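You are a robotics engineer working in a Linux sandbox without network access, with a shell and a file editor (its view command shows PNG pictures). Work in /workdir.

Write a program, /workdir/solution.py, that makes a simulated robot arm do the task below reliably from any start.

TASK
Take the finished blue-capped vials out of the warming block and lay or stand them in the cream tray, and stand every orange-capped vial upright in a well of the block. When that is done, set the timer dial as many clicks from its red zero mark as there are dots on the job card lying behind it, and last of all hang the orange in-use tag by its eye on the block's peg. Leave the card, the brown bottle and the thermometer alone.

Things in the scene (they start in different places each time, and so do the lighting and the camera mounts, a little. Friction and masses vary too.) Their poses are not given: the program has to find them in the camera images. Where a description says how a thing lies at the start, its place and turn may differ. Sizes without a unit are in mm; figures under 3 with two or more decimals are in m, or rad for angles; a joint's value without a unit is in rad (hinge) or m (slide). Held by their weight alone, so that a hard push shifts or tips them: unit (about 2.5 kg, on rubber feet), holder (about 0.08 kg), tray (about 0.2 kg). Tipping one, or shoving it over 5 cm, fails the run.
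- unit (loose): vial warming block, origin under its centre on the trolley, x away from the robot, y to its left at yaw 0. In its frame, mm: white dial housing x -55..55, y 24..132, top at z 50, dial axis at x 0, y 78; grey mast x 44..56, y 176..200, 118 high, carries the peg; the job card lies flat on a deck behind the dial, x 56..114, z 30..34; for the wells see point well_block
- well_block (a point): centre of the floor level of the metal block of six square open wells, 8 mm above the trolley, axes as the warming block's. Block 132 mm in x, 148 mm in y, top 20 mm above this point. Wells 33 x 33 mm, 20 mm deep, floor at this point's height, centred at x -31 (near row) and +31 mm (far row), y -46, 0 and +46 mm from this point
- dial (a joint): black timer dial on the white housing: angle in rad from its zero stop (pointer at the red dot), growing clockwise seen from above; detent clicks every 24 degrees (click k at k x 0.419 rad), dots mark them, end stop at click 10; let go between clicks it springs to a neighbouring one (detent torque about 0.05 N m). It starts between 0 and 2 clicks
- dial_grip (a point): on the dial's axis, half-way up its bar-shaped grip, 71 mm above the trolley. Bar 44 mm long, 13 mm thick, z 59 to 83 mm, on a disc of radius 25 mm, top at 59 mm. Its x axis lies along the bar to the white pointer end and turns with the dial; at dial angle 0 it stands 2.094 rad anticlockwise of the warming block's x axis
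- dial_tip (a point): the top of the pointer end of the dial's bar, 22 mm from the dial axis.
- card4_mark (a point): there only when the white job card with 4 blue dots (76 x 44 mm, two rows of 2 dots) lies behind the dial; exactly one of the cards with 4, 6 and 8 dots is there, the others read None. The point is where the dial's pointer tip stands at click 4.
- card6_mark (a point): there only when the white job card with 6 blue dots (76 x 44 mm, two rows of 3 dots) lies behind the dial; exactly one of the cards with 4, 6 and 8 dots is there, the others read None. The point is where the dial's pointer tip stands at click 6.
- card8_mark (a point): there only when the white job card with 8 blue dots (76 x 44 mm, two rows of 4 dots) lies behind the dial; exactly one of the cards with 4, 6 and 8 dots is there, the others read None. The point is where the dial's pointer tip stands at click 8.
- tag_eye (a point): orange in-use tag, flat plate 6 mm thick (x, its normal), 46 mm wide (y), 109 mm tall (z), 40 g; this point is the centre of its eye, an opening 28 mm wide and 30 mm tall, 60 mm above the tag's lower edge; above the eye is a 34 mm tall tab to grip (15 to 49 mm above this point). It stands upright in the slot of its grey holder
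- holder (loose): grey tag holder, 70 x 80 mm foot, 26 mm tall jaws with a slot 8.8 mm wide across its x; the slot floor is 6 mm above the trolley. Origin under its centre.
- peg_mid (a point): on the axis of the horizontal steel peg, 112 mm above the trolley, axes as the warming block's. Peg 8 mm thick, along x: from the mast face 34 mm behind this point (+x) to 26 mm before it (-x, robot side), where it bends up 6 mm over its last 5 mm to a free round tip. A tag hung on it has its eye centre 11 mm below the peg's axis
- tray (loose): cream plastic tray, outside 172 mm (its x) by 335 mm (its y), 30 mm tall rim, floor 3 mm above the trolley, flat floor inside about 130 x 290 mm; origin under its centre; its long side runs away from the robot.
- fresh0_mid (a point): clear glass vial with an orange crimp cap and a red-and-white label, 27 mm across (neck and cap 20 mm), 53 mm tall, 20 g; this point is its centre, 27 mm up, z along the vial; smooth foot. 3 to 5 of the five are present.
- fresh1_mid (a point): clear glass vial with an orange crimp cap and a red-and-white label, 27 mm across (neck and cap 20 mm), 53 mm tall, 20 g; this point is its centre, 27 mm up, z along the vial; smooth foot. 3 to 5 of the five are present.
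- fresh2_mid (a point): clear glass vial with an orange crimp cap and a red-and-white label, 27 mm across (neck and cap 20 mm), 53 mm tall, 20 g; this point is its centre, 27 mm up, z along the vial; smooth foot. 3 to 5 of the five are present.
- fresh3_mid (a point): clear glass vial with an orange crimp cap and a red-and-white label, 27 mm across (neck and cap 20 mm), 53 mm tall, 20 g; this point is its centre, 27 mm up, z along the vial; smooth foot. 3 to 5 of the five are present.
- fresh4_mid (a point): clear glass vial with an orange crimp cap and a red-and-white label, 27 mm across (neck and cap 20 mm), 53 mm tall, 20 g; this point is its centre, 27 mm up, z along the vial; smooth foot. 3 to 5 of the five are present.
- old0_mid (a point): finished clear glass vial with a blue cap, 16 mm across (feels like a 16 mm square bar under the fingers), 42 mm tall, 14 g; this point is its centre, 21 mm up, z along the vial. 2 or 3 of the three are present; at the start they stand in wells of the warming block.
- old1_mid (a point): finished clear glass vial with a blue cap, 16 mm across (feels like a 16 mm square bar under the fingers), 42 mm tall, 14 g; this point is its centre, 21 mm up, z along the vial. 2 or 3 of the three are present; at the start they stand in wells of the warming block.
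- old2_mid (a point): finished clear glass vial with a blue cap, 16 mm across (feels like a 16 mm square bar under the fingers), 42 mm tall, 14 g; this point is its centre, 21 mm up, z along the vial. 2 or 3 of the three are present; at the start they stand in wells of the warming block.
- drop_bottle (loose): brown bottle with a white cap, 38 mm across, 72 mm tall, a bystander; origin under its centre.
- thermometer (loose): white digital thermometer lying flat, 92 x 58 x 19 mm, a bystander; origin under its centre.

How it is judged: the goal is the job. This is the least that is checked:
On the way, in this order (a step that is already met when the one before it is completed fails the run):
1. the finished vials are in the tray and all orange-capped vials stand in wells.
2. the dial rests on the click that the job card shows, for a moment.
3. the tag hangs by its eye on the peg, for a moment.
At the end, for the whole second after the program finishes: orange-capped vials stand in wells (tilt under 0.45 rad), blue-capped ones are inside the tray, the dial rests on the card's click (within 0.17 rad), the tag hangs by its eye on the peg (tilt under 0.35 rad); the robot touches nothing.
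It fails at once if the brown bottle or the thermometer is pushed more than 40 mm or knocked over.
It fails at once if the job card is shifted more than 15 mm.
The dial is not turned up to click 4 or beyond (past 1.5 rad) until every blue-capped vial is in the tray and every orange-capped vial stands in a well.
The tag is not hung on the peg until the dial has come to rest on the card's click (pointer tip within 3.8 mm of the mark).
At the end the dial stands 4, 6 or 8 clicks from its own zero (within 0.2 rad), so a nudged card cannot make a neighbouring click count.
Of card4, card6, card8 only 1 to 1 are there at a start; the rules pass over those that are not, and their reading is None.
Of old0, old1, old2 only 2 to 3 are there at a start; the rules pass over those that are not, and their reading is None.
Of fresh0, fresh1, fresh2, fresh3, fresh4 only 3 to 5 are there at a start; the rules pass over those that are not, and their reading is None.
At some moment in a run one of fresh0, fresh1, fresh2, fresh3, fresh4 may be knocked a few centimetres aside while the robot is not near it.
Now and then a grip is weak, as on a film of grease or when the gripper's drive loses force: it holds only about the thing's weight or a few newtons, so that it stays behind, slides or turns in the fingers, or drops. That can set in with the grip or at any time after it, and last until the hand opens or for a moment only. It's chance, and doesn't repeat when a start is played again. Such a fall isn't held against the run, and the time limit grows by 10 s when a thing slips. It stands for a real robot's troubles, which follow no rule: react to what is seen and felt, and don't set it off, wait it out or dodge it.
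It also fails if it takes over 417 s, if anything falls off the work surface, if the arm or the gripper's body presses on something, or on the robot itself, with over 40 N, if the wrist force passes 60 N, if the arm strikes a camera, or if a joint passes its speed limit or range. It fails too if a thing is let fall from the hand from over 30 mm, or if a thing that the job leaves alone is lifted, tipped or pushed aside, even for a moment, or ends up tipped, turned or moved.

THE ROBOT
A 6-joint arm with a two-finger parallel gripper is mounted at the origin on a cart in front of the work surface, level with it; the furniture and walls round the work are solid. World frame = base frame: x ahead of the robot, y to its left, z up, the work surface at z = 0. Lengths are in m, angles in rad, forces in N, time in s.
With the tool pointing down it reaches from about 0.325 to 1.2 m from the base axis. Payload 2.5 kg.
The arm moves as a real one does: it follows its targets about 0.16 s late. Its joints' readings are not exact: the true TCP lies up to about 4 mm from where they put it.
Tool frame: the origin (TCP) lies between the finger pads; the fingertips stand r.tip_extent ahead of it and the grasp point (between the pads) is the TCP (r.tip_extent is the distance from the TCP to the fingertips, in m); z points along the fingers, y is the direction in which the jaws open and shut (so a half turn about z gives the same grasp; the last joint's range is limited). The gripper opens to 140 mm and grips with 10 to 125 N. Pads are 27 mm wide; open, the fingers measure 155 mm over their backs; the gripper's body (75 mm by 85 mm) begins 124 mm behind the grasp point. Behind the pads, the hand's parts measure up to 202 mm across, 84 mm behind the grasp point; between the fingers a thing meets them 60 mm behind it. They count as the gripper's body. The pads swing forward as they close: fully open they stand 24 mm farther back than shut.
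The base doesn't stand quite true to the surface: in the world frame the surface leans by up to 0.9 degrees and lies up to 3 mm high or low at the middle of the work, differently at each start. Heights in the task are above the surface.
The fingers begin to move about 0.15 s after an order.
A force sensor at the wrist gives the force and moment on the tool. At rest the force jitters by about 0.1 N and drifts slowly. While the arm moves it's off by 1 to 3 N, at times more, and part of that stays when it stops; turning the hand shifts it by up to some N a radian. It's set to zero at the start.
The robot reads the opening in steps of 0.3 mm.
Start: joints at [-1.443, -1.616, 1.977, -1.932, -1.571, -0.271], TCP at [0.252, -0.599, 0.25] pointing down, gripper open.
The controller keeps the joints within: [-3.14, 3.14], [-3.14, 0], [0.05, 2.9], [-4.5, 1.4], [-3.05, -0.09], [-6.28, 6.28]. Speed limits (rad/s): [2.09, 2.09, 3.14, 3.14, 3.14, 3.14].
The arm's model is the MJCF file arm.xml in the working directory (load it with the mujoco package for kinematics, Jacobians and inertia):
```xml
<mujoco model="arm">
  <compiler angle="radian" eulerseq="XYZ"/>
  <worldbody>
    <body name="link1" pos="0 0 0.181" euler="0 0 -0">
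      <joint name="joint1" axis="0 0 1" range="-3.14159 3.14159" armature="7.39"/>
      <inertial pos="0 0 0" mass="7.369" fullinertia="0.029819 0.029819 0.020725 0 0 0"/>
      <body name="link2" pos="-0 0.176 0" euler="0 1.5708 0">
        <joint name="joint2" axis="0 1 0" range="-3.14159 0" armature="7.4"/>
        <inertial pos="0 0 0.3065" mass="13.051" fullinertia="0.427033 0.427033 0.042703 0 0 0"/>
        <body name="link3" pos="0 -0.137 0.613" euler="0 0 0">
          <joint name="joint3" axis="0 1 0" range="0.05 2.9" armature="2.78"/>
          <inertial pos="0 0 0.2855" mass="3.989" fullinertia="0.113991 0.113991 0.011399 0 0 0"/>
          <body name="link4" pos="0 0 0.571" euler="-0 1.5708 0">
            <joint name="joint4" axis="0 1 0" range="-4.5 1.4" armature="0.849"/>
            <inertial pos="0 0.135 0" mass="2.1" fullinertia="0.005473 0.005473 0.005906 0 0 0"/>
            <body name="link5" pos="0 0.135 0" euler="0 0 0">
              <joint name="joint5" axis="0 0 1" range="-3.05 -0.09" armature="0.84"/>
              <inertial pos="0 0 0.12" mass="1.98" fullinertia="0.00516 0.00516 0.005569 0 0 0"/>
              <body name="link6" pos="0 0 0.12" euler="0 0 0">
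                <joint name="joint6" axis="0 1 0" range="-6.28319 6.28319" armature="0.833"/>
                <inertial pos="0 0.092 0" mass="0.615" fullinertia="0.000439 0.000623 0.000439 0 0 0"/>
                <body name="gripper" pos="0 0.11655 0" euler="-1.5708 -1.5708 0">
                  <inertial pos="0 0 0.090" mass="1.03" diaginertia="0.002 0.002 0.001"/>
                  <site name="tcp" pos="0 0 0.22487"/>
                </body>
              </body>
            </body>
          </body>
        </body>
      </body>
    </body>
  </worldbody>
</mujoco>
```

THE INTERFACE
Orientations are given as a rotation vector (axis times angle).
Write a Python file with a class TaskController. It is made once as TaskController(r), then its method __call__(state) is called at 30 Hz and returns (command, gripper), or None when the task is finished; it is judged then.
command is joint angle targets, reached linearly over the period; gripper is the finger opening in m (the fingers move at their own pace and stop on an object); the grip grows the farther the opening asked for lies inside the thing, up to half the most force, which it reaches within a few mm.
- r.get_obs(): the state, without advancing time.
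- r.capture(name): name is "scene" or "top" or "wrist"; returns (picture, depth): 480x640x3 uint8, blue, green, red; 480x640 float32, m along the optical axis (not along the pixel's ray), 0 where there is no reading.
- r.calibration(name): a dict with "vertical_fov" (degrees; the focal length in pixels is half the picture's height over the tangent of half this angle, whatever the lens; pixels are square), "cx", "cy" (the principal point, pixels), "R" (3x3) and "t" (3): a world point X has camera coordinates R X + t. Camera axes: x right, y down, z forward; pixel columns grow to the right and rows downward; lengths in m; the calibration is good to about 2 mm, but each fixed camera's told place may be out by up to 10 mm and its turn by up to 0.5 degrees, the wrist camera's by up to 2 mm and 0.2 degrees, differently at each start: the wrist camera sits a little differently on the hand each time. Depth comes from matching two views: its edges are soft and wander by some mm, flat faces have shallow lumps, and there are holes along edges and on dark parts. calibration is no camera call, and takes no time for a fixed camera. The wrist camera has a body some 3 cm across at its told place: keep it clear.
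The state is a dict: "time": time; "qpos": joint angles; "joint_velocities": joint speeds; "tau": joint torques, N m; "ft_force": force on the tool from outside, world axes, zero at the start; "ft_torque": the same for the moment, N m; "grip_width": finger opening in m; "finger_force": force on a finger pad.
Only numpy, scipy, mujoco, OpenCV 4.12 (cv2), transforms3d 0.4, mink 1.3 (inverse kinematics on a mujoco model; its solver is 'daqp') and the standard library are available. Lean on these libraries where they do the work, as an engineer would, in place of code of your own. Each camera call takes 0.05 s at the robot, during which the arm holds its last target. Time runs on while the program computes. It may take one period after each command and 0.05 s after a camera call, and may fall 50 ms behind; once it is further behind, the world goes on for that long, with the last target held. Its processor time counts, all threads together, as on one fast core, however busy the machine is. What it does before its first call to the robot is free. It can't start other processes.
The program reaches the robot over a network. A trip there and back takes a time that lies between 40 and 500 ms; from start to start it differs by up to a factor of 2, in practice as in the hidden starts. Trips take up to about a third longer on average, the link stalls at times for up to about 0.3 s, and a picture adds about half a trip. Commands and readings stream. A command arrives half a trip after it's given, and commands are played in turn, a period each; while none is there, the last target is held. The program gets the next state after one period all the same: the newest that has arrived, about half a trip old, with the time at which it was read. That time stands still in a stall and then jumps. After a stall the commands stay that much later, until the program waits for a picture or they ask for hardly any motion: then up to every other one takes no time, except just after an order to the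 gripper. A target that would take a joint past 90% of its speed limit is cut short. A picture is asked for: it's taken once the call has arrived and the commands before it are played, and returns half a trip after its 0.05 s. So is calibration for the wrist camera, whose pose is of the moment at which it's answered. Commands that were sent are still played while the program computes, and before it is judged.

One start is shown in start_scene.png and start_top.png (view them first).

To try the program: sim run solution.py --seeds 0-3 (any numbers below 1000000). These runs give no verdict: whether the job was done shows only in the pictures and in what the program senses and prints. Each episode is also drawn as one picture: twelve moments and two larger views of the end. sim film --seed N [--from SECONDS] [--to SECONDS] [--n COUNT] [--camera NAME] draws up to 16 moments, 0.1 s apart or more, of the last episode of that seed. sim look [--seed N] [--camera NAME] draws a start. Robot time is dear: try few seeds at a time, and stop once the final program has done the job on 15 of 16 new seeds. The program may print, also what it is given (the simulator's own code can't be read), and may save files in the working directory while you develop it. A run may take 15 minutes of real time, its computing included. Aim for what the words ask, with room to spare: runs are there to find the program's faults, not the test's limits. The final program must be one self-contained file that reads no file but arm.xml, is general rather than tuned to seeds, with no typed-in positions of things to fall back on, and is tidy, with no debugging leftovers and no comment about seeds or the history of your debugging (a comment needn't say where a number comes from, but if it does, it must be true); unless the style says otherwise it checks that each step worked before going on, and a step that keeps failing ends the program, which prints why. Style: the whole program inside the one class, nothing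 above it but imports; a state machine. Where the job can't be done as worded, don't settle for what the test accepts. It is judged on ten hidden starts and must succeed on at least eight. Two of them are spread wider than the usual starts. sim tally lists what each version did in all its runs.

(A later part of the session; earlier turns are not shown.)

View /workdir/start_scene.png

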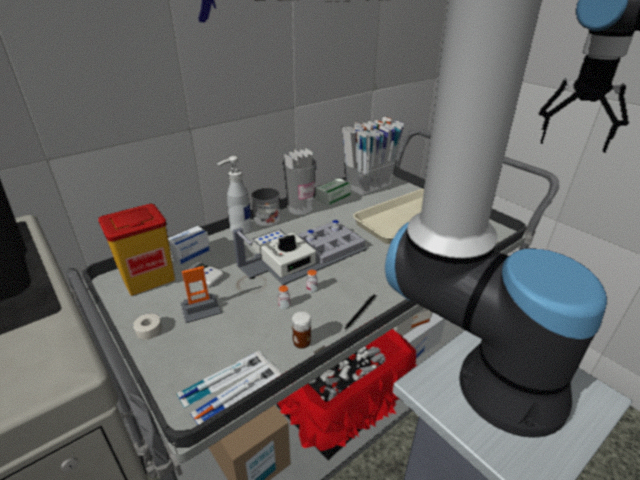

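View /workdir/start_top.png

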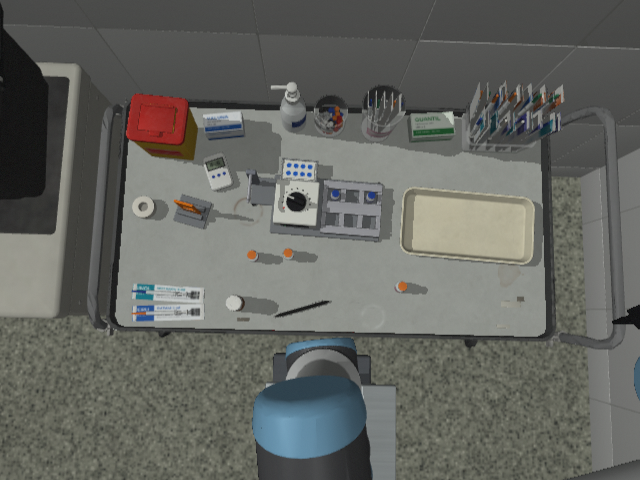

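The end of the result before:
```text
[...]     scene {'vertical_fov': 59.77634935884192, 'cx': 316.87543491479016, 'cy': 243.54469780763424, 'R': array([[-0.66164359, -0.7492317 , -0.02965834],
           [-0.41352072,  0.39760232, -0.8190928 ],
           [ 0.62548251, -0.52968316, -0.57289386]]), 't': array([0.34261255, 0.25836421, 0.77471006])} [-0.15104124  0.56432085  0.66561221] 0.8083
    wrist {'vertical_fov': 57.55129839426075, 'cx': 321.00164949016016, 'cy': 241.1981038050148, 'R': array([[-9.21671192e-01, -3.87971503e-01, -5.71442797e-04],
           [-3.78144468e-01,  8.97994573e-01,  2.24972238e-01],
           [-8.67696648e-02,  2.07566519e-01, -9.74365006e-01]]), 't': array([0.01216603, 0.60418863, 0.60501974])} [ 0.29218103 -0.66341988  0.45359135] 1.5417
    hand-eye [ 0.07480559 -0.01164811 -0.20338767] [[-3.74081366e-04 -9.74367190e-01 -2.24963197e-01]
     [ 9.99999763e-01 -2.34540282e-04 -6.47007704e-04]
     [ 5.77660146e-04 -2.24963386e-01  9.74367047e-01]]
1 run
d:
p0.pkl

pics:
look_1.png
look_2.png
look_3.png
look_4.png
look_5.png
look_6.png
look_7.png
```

```bash
cd /workdir; cat > util.py <<'E'
import numpy as np, cv2, pickle
def cloud(dep,k):
    f=240/np.tan(np.radians(k['vertical_fov'])/2)
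    v,u=np.mgrid[:480,:640]
    P=np.stack([(u-k['cx'])/f*dep,(v-k['cy'])/f*dep,dep],-1)
    return (P-k['t'])@k['R']
def zvis(P,dep,lo=-0.01,hi=0.12):
    z=cv2.applyColorMap(np.clip((P[...,2]-lo)/(hi-lo)*255,0,255).astype(np.uint8),cv2.COLORMAP_TURBO); z[dep==0]=0; return z
E
python -c "
from util import *
o=pickle.load(open('d/p0.pkl','rb'))
(im,dep),k=o['top']; P=cloud(dep,k)
a=np.vstack([im[70:350,100:570],zvis(P,dep)[70:350,100:570]])
cv2.imwrite('m.png',cv2.resize(a,None,fx=2.5,fy=2.5,interpolation=cv2.INTER_CUBIC))
for u,v in [(297,202),(354,210),(468,226),(188,208),(252,255),(402,286),(130,320),(540,320),(540,170),(234,302),(292,90),(160,120),(383,100),(515,100)]: print(u,v,P[v,u])
"
```

View /workdir/m.png

```text
297 202 [0.59278212 0.12409352 0.05248771]
354 210 [ 0.57897734 -0.01614214  0.01842623]
468 226 [ 0.53967121 -0.29984901  0.00999879]
188 208 [0.58693726 0.40057419 0.0058532 ]
252 255 [0.4677184  0.23698757 0.00952634]
402 286 [ 0.39087375 -0.13241531  0.01229421]
130 320 [0.30867764 0.53072142 0.01474412]
540 320 [ 3.08346364e-01 -4.69677188e-01  3.77087200e-04]
540 170 [ 0.68314133 -0.48768201  0.00650997]
234 302 [0.35178689 0.27562045 0.03198723]
292 90 [0.33003403 0.05826873 1.39872382]
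160 120 [0.75219618 0.42399481 0.19145704]
383 100 [0.33003403 0.05826873 1.39872382]
515 100 [ 0.81709171 -0.38692847  0.13839641]
```

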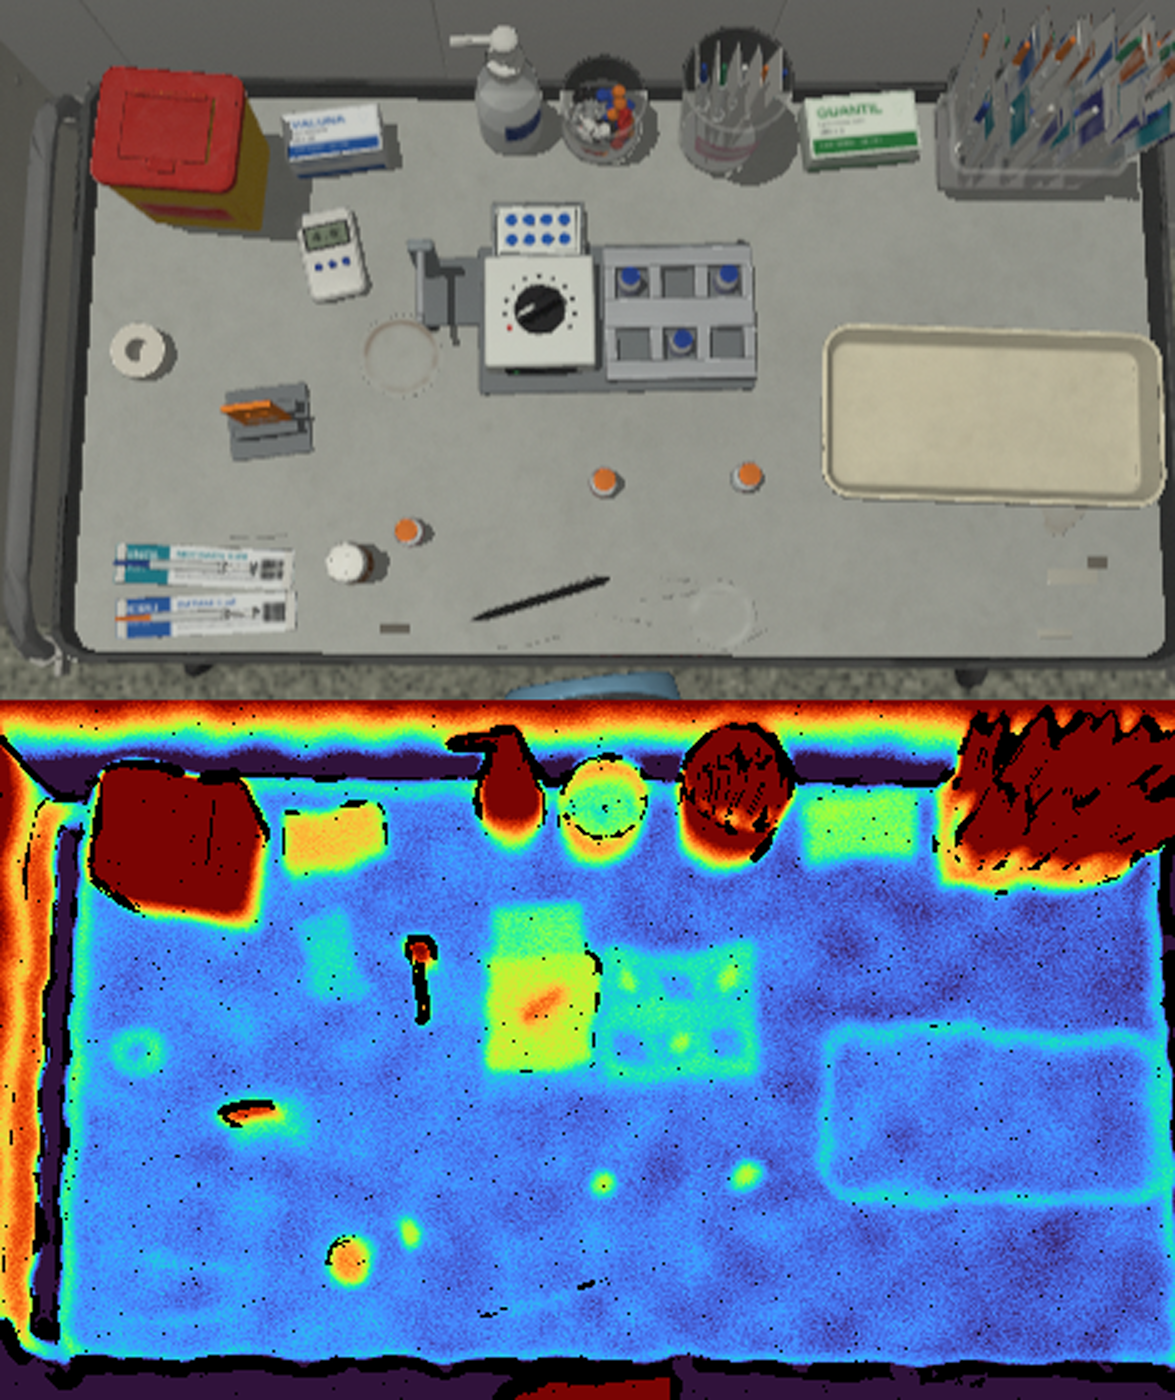

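```bash
cd /workdir; cat > probe1.py <<'E'
import numpy as np, mujoco, pickle, time, mink
from scipy.spatial.transform import Rotation as Rot
class TaskController:
    def __init__(s,r):
        s.r=r
        s.m=mujoco.MjModel.from_xml_path('arm.xml'); s.d=mujoco.MjData(s.m)
        s.cfg=mink.Configuration(s.m); s.task=mink.FrameTask('tcp','site',1,0.3)
        s.g=s.run(); s.w=0.14; s.log=[]
    def fk(s,q):
        s.d.qpos[:]=q; mujoco.mj_kinematics(s.m,s.d)
        return s.d.site_xpos[0].copy(), s.d.site_xmat[0].reshape(3,3).copy()
    def ik(s,p,R):
        s.cfg.update(s.q); s.task.set_target(mink.SE3.from_rotation_and_translation(mink.SO3.from_matrix(R),p))
        for i in range(3):
            s.cfg.integrate_inplace(mink.solve_ik(s.cfg,[s.task],1.,'daqp',1e-9),1.)
        return s.cfg.q
    def move(s,p,yaw):
        p=np.array(p); T=max(np.linalg.norm(p-s.p)/0.25,abs(yaw-s.yaw)/1.2,0.6); n=int(T*30)
        for i in range(1,n+1):
            u=i/n; u=u**3*(10-15*u+6*u*u); y=s.yaw+u*(yaw-s.yaw); c,sn=np.cos(y),np.sin(y)
            s.q=s.ik(s.p+u*(p-s.p),np.array([[c,sn,0],[sn,-c,0],[0,0,-1]])); yield
        s.p=p; s.yaw=yaw
    def run(s):
        s.q=s.st['qpos'].copy(); s.p,R=s.fk(s.q); s.yaw=np.arctan2(R[1,0],R[0,0]); o=[]
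        r=s.r
        top=(r.capture('top'),r.calibration('top'))
        s.w=0.06
        for p,y,w in [((.5,.05,.25),0,.06),((.52,.05,.16),0,.06),((.52,0,.10),0,.06),((.6,-.05,.13),np.pi/2,.05),((.6,.1,.15),np.pi/2,.03),((.6,.17,.16),np.pi/2,.03),((.6,.17,.16),-np.pi/2,.0),((.6,.05,.13),-np.pi/2,.14),((.45,.38,.17),0,.03),((.5,.38,.17),np.pi/2,.03),((.4,.02,.1),0,.06),((.4,.02,.1),np.pi,.06),((.45,-.3,.15),0,.06)]:
            s.w=w
            yield from s.move(p,y)
            for i in range(30): yield
            t=s.st['time']; im=r.capture('wrist'); k=r.calibration('wrist'); st=r.get_obs()
            p,R=s.fk(st['qpos']); Rc=k['R'].T; pc=-Rc@k['t']
            print(round(t,2),round(st['time'],2),'err',((p-s.p)*1e3).round(2),'he',(R.T@(pc-p)*1e3).round(2),np.degrees(Rot.from_matrix(R.T@Rc).as_rotvec()).round(3),'w',st['grip_width'],st['ft_force'].round(2))
            o.append((im,k,p,R))
        pickle.dump((top,o,s.log),open('d/p1.pkl','wb'))
    def __call__(s,st):
        s.st=st
        try: next(s.g)
        except StopIteration: return None
        s.log.append((st,s.q.copy()))
        return s.q,s.w
E
sim run probe1.py --seeds 0; python -c "
from util import *
top,o,log=pickle.load(open('d/p1.pkl','rb'))
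t=[np.hstack([im,zvis(cloud(d,k),d)]) for (im,d),k,p,R in o]
for j in range(0,13,3): cv2.imwrite(f'm{j//3}.png',np.vstack(t[j:j+3]))
"
```

View /workdir/m0.png

View /workdir/m1.png

View /workdir/m2.png

View /workdir/m3.png

```text
seed 0: ran (44.0 s, 0.08 s of it while the program computed)
  peaks (forces smoothed over 0.04 s; joint_speed as a share of its limit): {'wrist_N': 2.9, 'joint_speed': 0.71}
  printed:
    4.1 4.83 err [0. 0. 0.] he [  74.8   -11.65 -203.38] [-10.18  -10.235  89.596] w 0.059986 [-3.88 -1.61 -0.13]
    6.39 7.17 err [0. 0. 0.] he [  74.8   -11.65 -203.38] [-10.18  -10.235  89.596] w 0.059986 [-3.69 -1.41  0.02]
    8.78 9.58 err [ 0. -0.  0.] he [  74.8   -11.65 -203.38] [-10.18  -10.235  89.596] w 0.059986 [-3.73 -1.52  0.1 ]
    11.9 12.63 err [-0.  0. -0.] he [  74.8   -11.65 -203.38] [-10.18  -10.235  89.596] w 0.049876000000000004 [-2.82 -6.36  0.04]
    14.22 15.01 err [ 0. -0.  0.] he [  74.81  -11.65 -203.38] [-10.18  -10.236  89.596] w 0.029993 [-2.84 -6.53  0.1 ]
    16.59 17.34 err [0. 0. 0.] he [  74.8   -11.65 -203.38] [-10.18  -10.236  89.596] w 0.029993 [-2.69 -6.61  0.03]
    20.93 21.68 err [-0.  0. -0.] he [  74.81  -11.65 -203.39] [-10.18  -10.236  89.596] w 0.0 [ 1.48 -0.64 -0.13]
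    23.25 24.02 err [-0.  0. -0.] he [  74.81  -11.65 -203.39] [-10.179 -10.236  89.596] w 0.139855 [ 1.2  -0.41  0.04]
    26.46 27.26 err [ 0.  0. -0.] he [  74.8   -11.65 -203.38] [-10.18  -10.235  89.596] w 0.029993 [-3.65 -1.64 -0.1 ]
    29.57 30.46 err [0. 0. 0.] he [  74.8   -11.65 -203.38] [-10.18  -10.235  89.596] w 0.029993 [-2.81 -6.49  0.05]
    32.96 33.72 err [-0.  0.  0.] he [  74.81  -11.64 -203.38] [-10.18  -10.235  89.596] w 0.059986 [-3.6  -1.44  0.2 ]
    37.32 38.06 err [-0.  0.  0.] he [  74.8   -11.65 -203.38] [-10.18  -10.236  89.596] w 0.059986 [ 2.47 -5.23  0.08]
    41.7 42.48 err [ 0. -0.  0.] he [  74.8   -11.65 -203.38] [-10.18  -10.235  89.596] w 0.059986 [-3.47 -1.38 -0.12]
seed 0 drawn, picture: /workdir/pics/film_2_0.png
1 run
```

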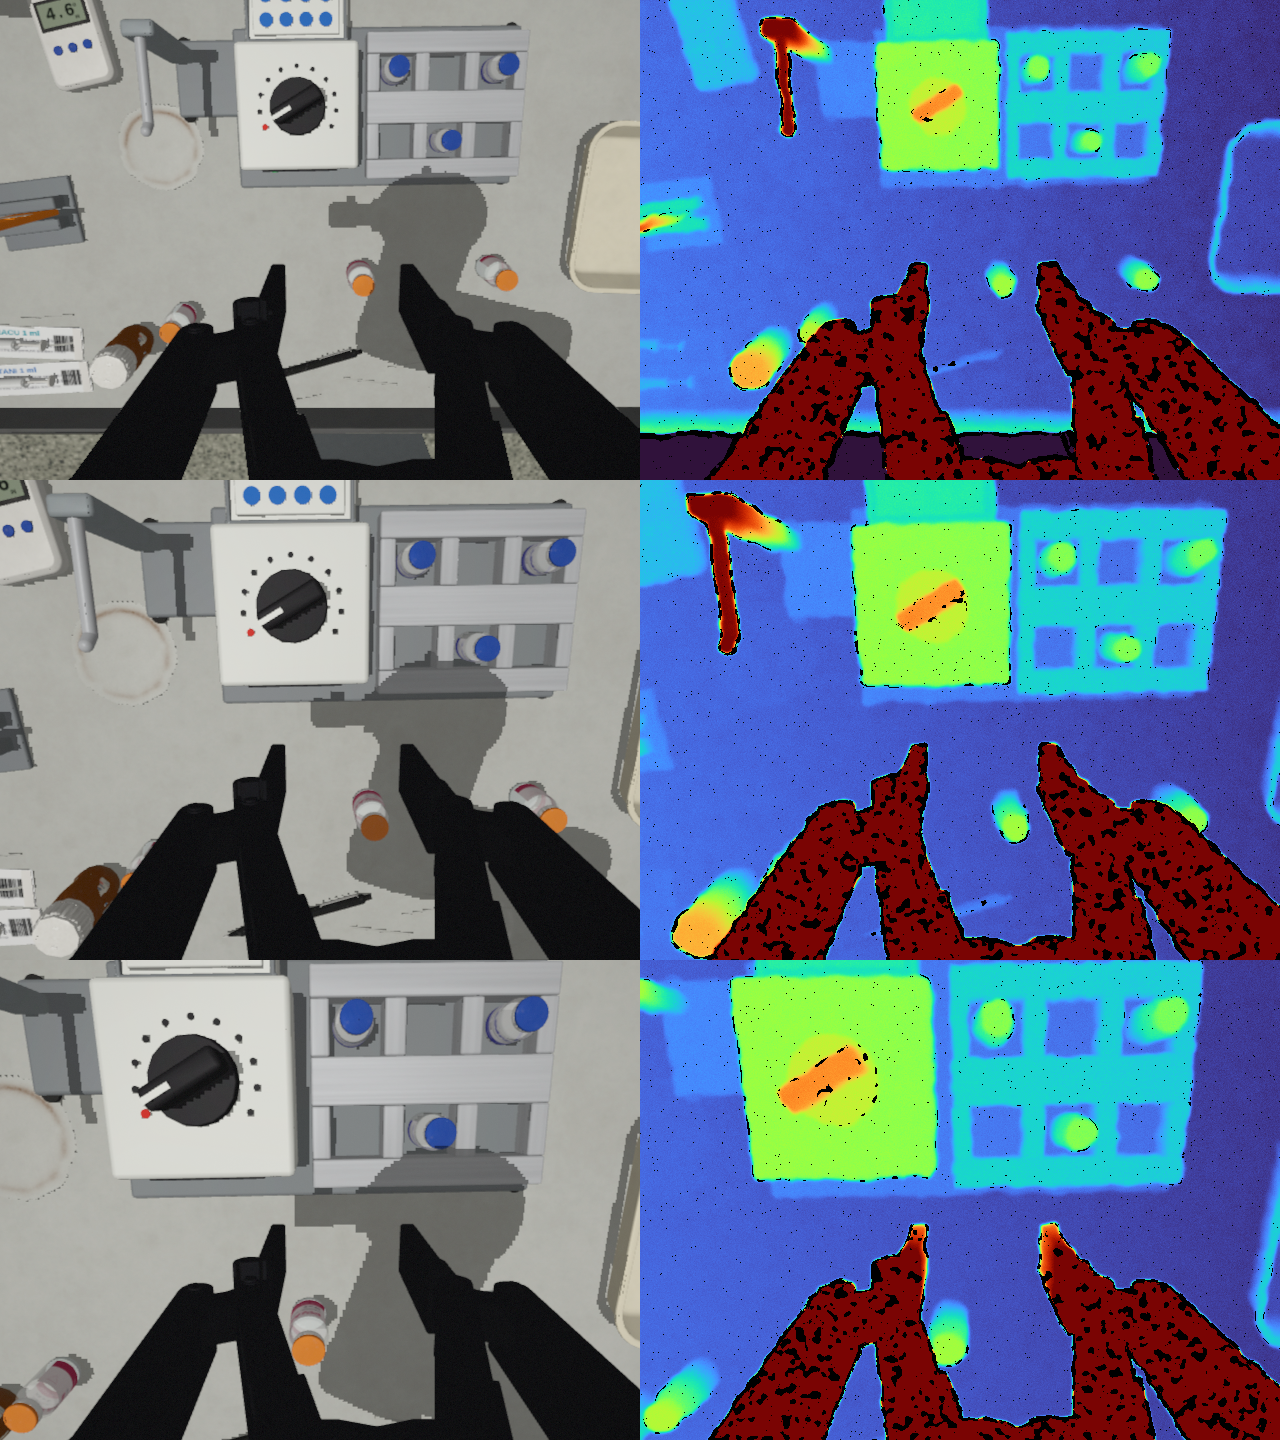

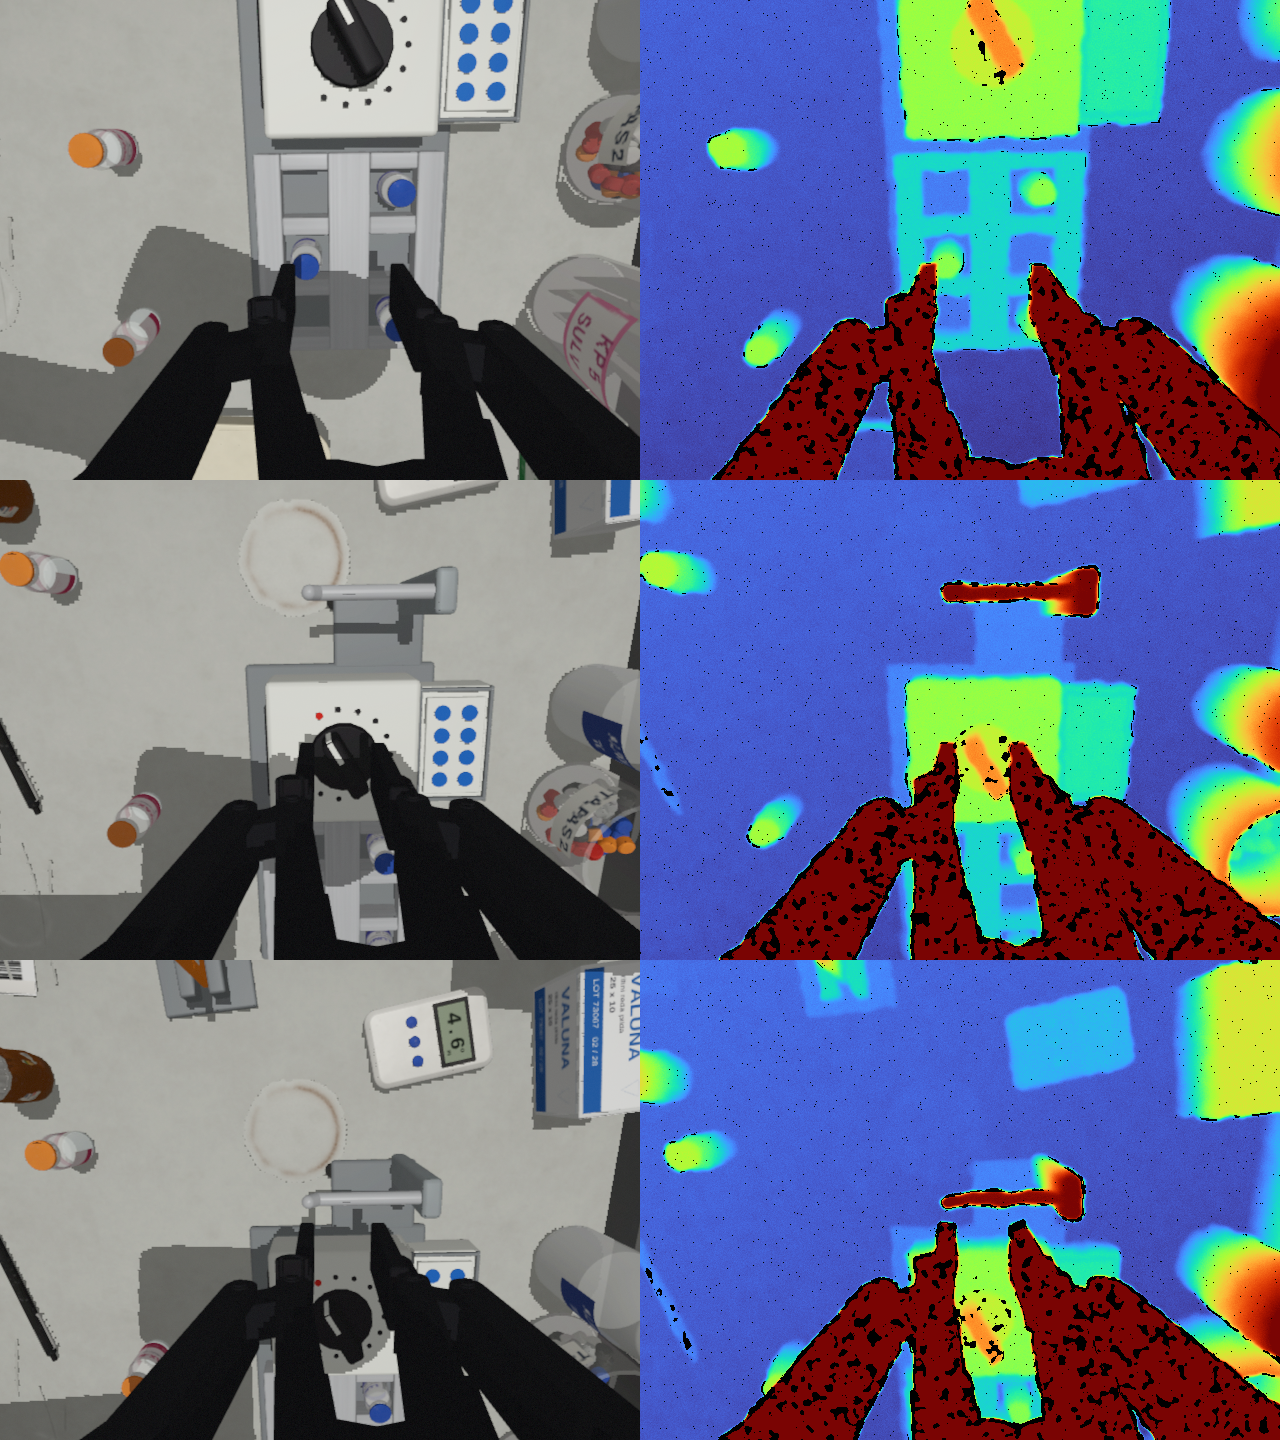

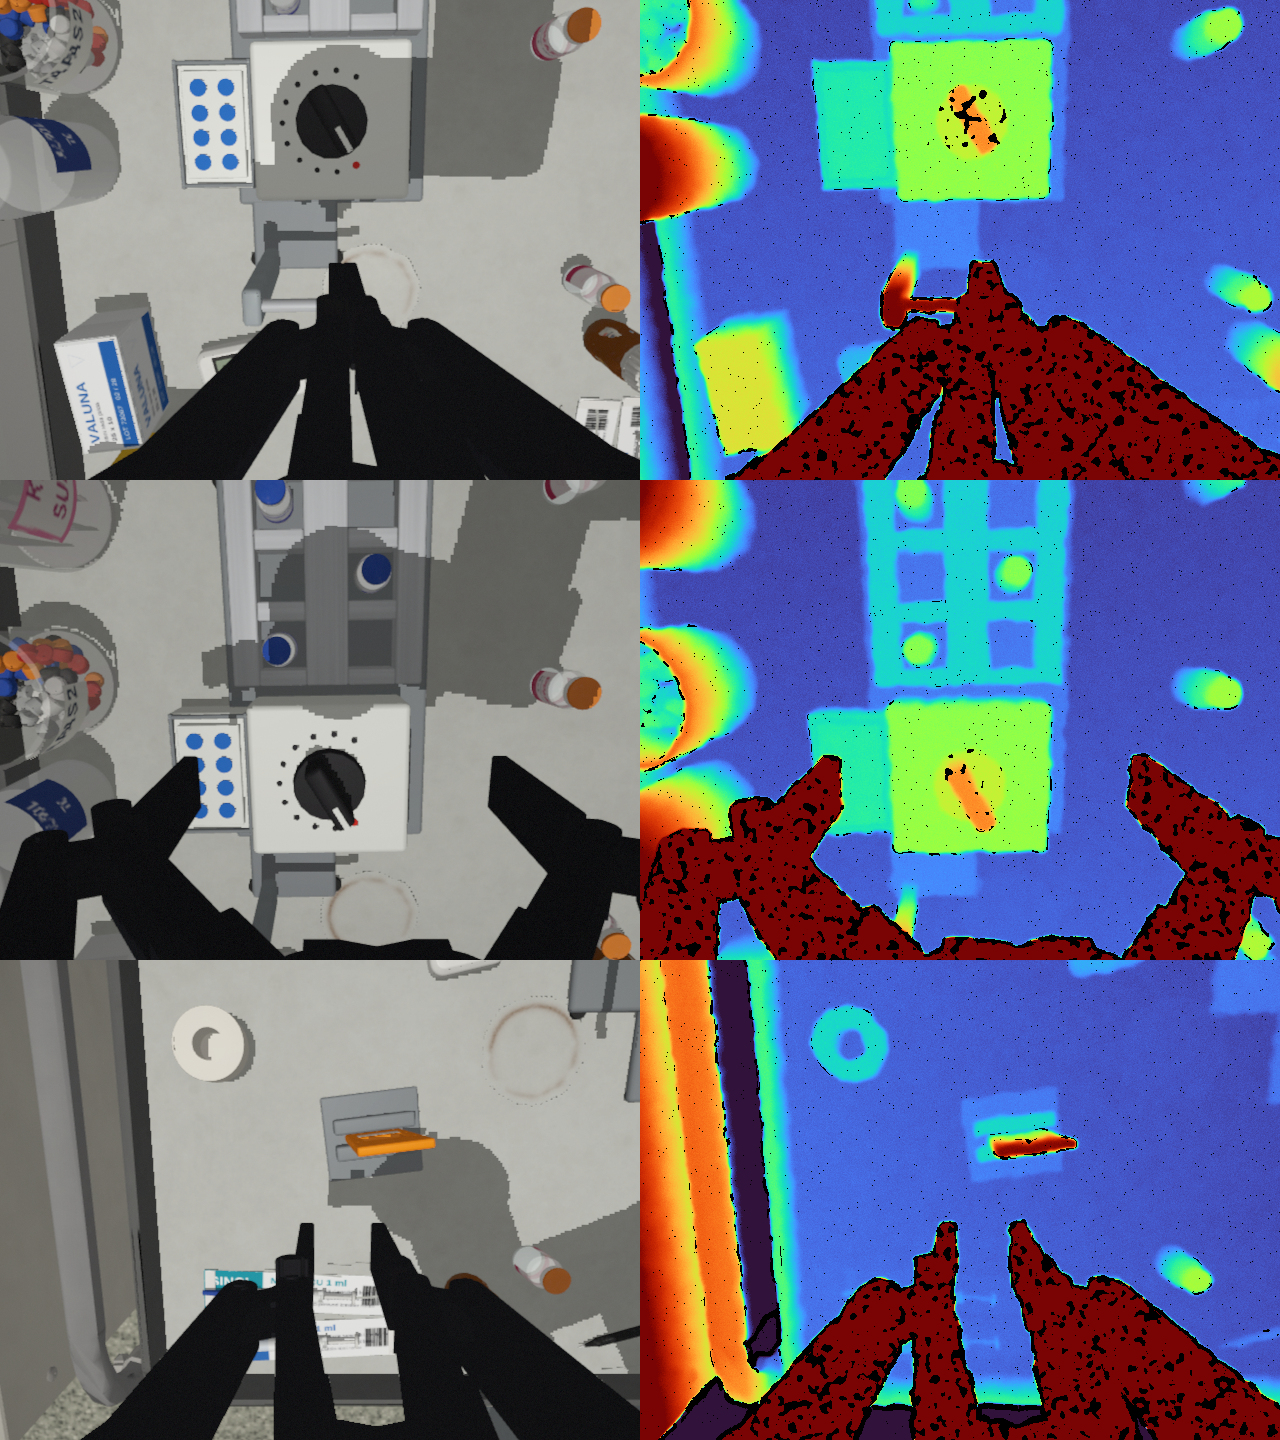

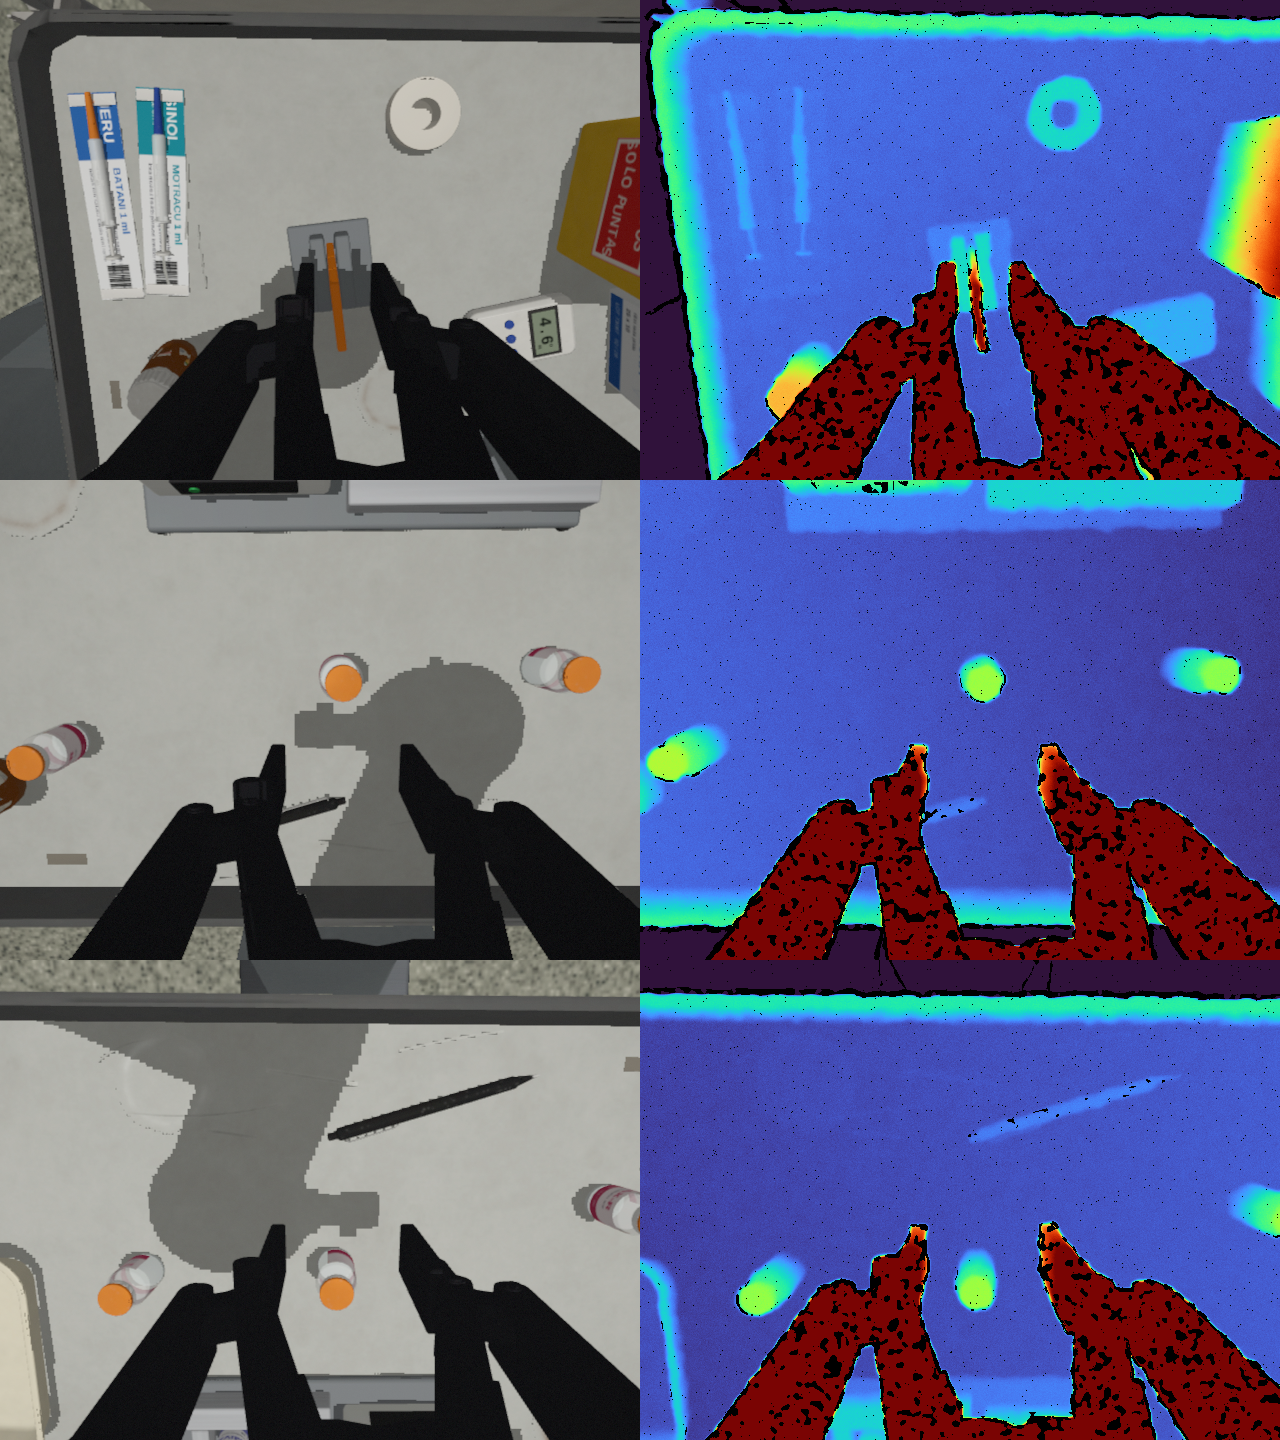

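```bash
cd /workdir; cat > a1.py <<'E'
from util import *
top,o,log=pickle.load(open('d/p1.pkl','rb'))
def plane(P,d):
    Q=P[d>0][::7]; Q=Q[(abs(Q[:,2])<.015)&(Q[:,0]>.3)&(Q[:,0]<.8)]; c=np.array([0,0,np.median(Q[:,2])])
    A=np.c_[Q[:,0]-.55,Q[:,1],np.ones(len(Q))]
    for t in (.008,.004,.003,.002,.002):
        m=abs(A@c-Q[:,2])<t; c=np.linalg.lstsq(A[m],Q[m,2],rcond=None)[0]
    return c,np.std((A@c-Q[:,2])[m])
def ortho(im,k,c,h,x0,x1,y0,y1,s=.00025):
    X,Y=np.meshgrid(np.arange(x1,x0,-s),np.arange(y1,y0,-s),indexing='ij')
    n=np.array([-c[0],-c[1],1])
    P=np.stack([X,Y,c[0]*(X-.55)+c[1]*Y+c[2]],-1)+h*n
    C=P@k['R'].T+k['t']; f=240/np.tan(np.radians(k['vertical_fov'])/2)
    return cv2.remap(im,(C[...,0]/C[...,2]*f+k['cx']).astype('f4'),(C[...,1]/C[...,2]*f+k['cy']).astype('f4'),cv2.INTER_LINEAR)
if __name__=='__main__':
  print(plane(cloud(top[0][1],top[1]),top[0][1]))
  for i,((im,d),k,p,R) in enumerate(o):
    P=cloud(d,k); c,sd=plane(P,d); H=P[...,2]-(c[0]*(P[...,0]-.55)+c[1]*P[...,1]+c[2])
    print(i,p.round(2),(c*1e3).round(2),round(sd*1e3,2),[round(1e3*np.median(H[(abs(H-h)<.003)&(d>0)]),2) for h in (.028,.05,.083)])
    hsv=cv2.cvtColor(im,cv2.COLOR_BGR2HSV)
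    m=((hsv[...,0]<6)|(hsv[...,0]>174))&(hsv[...,1]>120)&(abs(H-.05)<.003)
    if m.sum()>5: print('  red',(P[m].mean(0)*1e3).round(1))
    m=((hsv[...,0]>7)&(hsv[...,0]<22))&(hsv[...,1]>140)&(hsv[...,2]>60)
    n,l,st,ce=cv2.connectedComponentsWithStats(m.astype('u1'))
    for j in range(1,n):
        if st[j,4]>150:
            mm=(l==j)&(d>0); print('  or',st[j,4],(np.median(P[mm],0)*1e3).round(1),np.median(H[mm]).round(4),np.median(hsv[mm],0))
  (im,d),k,p,R=o[1]; c,_=plane(cloud(d,k),d)
  cv2.imwrite('m.png',np.vstack([ortho(im,k,c,h,.51,.69,-.13,.23) for h in (.028,.05)]))
  # lag
  t=np.array([s['time'] for s,q in log]); print(np.round(np.diff(t)[:100],3))
E
python a1.py
```

View /workdir/m.png

```text
(array([-0.0019787 ,  0.00647103,  0.00897968]), np.float64(0.001113315797348165))
0 [0.5  0.05 0.25] [-5.24 18.76  0.8 ] 0.86 [np.float64(28.1), np.float64(50.28), np.float64(82.95)]
  red [586.5 111.8  53.3]
  or 501 [505.2 329.8  57.7] 0.0505 [ 14. 228. 122.]
  or 354 [ 443.9 -116.6   51.7] 0.0525 [ 14. 192. 202.]
  or 352 [439.1  21.6  54. ] 0.0522 [ 14. 192. 204.]
  or 290 [395.7 210.6  58.9] 0.0534 [ 14. 192. 204.]
  or 753 [376.2 253.   36.7] 0.0302 [ 13. 207.  66.]
1 [0.52 0.05 0.16] [-5.06 18.76  0.6 ] 0.78 [np.float64(28.23), np.float64(50.26), np.float64(82.97)]
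  red [586.8 111.   53.4]
  or 465 [ 447.4 -119.3   51.5] 0.0526 [ 14. 192. 202.]
  or 543 [439.4  20.9  54.1] 0.0525 [ 13. 196. 127.]
  or 1535 [376.7 253.9  37.3] 0.031 [ 13. 209.  66.]
2 [ 0.52 -0.    0.1 ] [-3.7  19.24  1.01] 0.72 [np.float64(28.18), np.float64(50.14), np.float64(82.78)]
  red [587.7 110.4  53.9]
  or 800 [441.1  20.   54.5] 0.0527 [ 14. 191. 207.]
  or 1120 [389.8 211.9  57.1] 0.0516 [ 14. 193. 199.]
3 [ 0.6  -0.05  0.13] [-6.1  13.99  1.89] 0.74 [np.float64(28.26), np.float64(50.36), np.float64(82.92)]
  red [769.5   2.6  50.6]
  or 931 [441.2  19.   55.3] 0.0525 [ 14. 191. 207.]
  or 670 [ 446.  -119.6   53.2] 0.0524 [ 13. 195. 128.]
4 [0.6  0.1  0.15] [-7.8  12.97  1.34] 0.78 [np.float64(28.2), np.float64(50.23), np.float64(82.99)]
  red [629.5  87.3  52.3]
  or 989 [379.1 256.4  23.2] 0.0171 [ 13. 210.  63.]
  or 919 [392.6 207.5  57.9] 0.0526 [ 14. 193. 200.]
  or 577 [438.7  19.5  54.7] 0.0522 [ 13. 196. 126.]
  or 514 [823.1   2.3  38.3] 0.0391 [ 14. 200. 179.]
5 [0.6  0.17 0.16] [-8.49 12.67  1.15] 0.78 [np.float64(27.75), np.float64(50.32), np.float64(82.91)]
  red [586.1 109.6  53. ]
  or 434 [505.6 328.   42.7] 0.037 [ 14. 229. 120.]
  or 1754 [377.9 261.8  37.7] 0.0317 [ 13. 211.  64.]
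  or 723 [391.3 207.6  57.9] 0.0527 [ 14. 193. 200.]
  or 253 [435.3  25.1  55.3] 0.0529 [ 13. 195. 125.]
6 [0.6  0.17 0.16] [-1.81 16.05  0.2 ] 0.78 [np.float64(28.3), np.float64(50.36), np.float64(83.12)]
  red [687.7  55.   51.1]
  or 618 [813.3   6.9  36.3] 0.0365 [ 14. 201. 177.]
  or 902 [439.8  21.7  53.4] 0.0527 [ 13. 194. 130.]
  or 632 [392.7 209.5  56.1] 0.0523 [ 14. 191. 210.]
  or 1633 [377.4 256.3  33.7] 0.0289 [ 13. 207.  70.]
7 [0.6  0.05 0.13] [-0.24 16.75  0.87] 0.75 [np.float64(28.32), np.float64(50.24), np.float64(83.01)]
  red [7.73e+02 4.00e-01 5.11e+01]
  or 475 [818.5   3.7  39.2] 0.0384 [ 14. 202. 177.]
  or 845 [441.9  20.9  53.9] 0.0526 [ 13. 198. 120.]
  or 673 [394.  209.3  56.8] 0.0524 [ 14. 196. 190.]
8 [0.45 0.38 0.17] [-8.44 15.13 -1.95] 0.79 [np.float64(26.45), np.float64(51.24), np.float64(83.74)]
  or 1628 [498.9 349.3 104.1] 0.1002 [ 15. 225. 183.]
  or 552 [387.6 207.8  54.8] 0.0522 [ 13. 194. 133.]
9 [0.5  0.38 0.17] [-11.21  10.56   0.21] 0.8 [np.float64(27.11), np.float64(49.78), np.float64(82.76)]
  or 336 [306.7 472.   15.8] 0.0078 [ 14.  200.  179.5]
  or 959 [497.6 358.7 107.7] 0.1033 [ 14. 231. 131.]
  or 712 [362.8 277.8  38.4] 0.0332 [ 13. 205.  62.]
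10 [0.4  0.02 0.1 ] [-3.9  19.16  0.09] 0.72 [np.float64(28.15), np.float64(52.1), np.float64(83.11)]
  or 1063 [ 444.4 -119.1   50.8] 0.0526 [ 14. 193. 200.]
  or 1030 [439.7  19.1  53.5] 0.0526 [ 14. 192. 207.]
  or 1676 [387.1 213.5  55.4] 0.0507 [ 14. 194. 198.]
11 [0.4  0.02 0.1 ] [-1.8  12.04  0.61] 0.72 [np.float64(28.17), np.float64(51.98), np.float64(83.26)]
  or 855 [441.2  17.4  53.5] 0.0525 [ 15. 189. 213.]
  or 850 [ 445.8 -120.3   51.9] 0.0525 [ 14. 191. 211.]
12 [ 0.45 -0.3   0.15] [ 4.14 11.61  4.36] 1.02 [np.float64(27.29), np.float64(51.8), np.float64(82.68)]
  or 705 [ 448.8 -119.9   54.8] 0.0523 [ 14. 196. 191.]
[0.333 0.033 0.033 0.033 0.033 0.05  0.033 0.042 0.033 0.025 0.025 0.033
 0.008 0.083 0.025 0.033 0.033 0.008 0.033 0.033 0.017 0.033 0.083 0.033
 0.025 0.033 0.042 0.033 0.033 0.008 0.033 0.033 0.025 0.033 0.05  0.033
 0.025 0.017 0.033 0.075 0.033 0.    0.033 0.033 0.025 0.033 0.033 0.058
 0.05  0.033 0.033 0.033 0.033 0.008 0.017 0.033 0.058 0.033 0.05  0.033
 0.025 0.025 0.033 0.05  0.033 0.017 0.008 0.033 0.033 0.067 0.025 0.017
 0.033 0.05  0.033 0.033 0.033 0.033 0.033 0.033 0.025 0.    0.033 0.033
 0.083 0.008 0.025 0.033 0.058 0.033 0.017 0.008 0.033 0.033 0.083 0.042
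 0.033 0.008 0.017 0.033]
```

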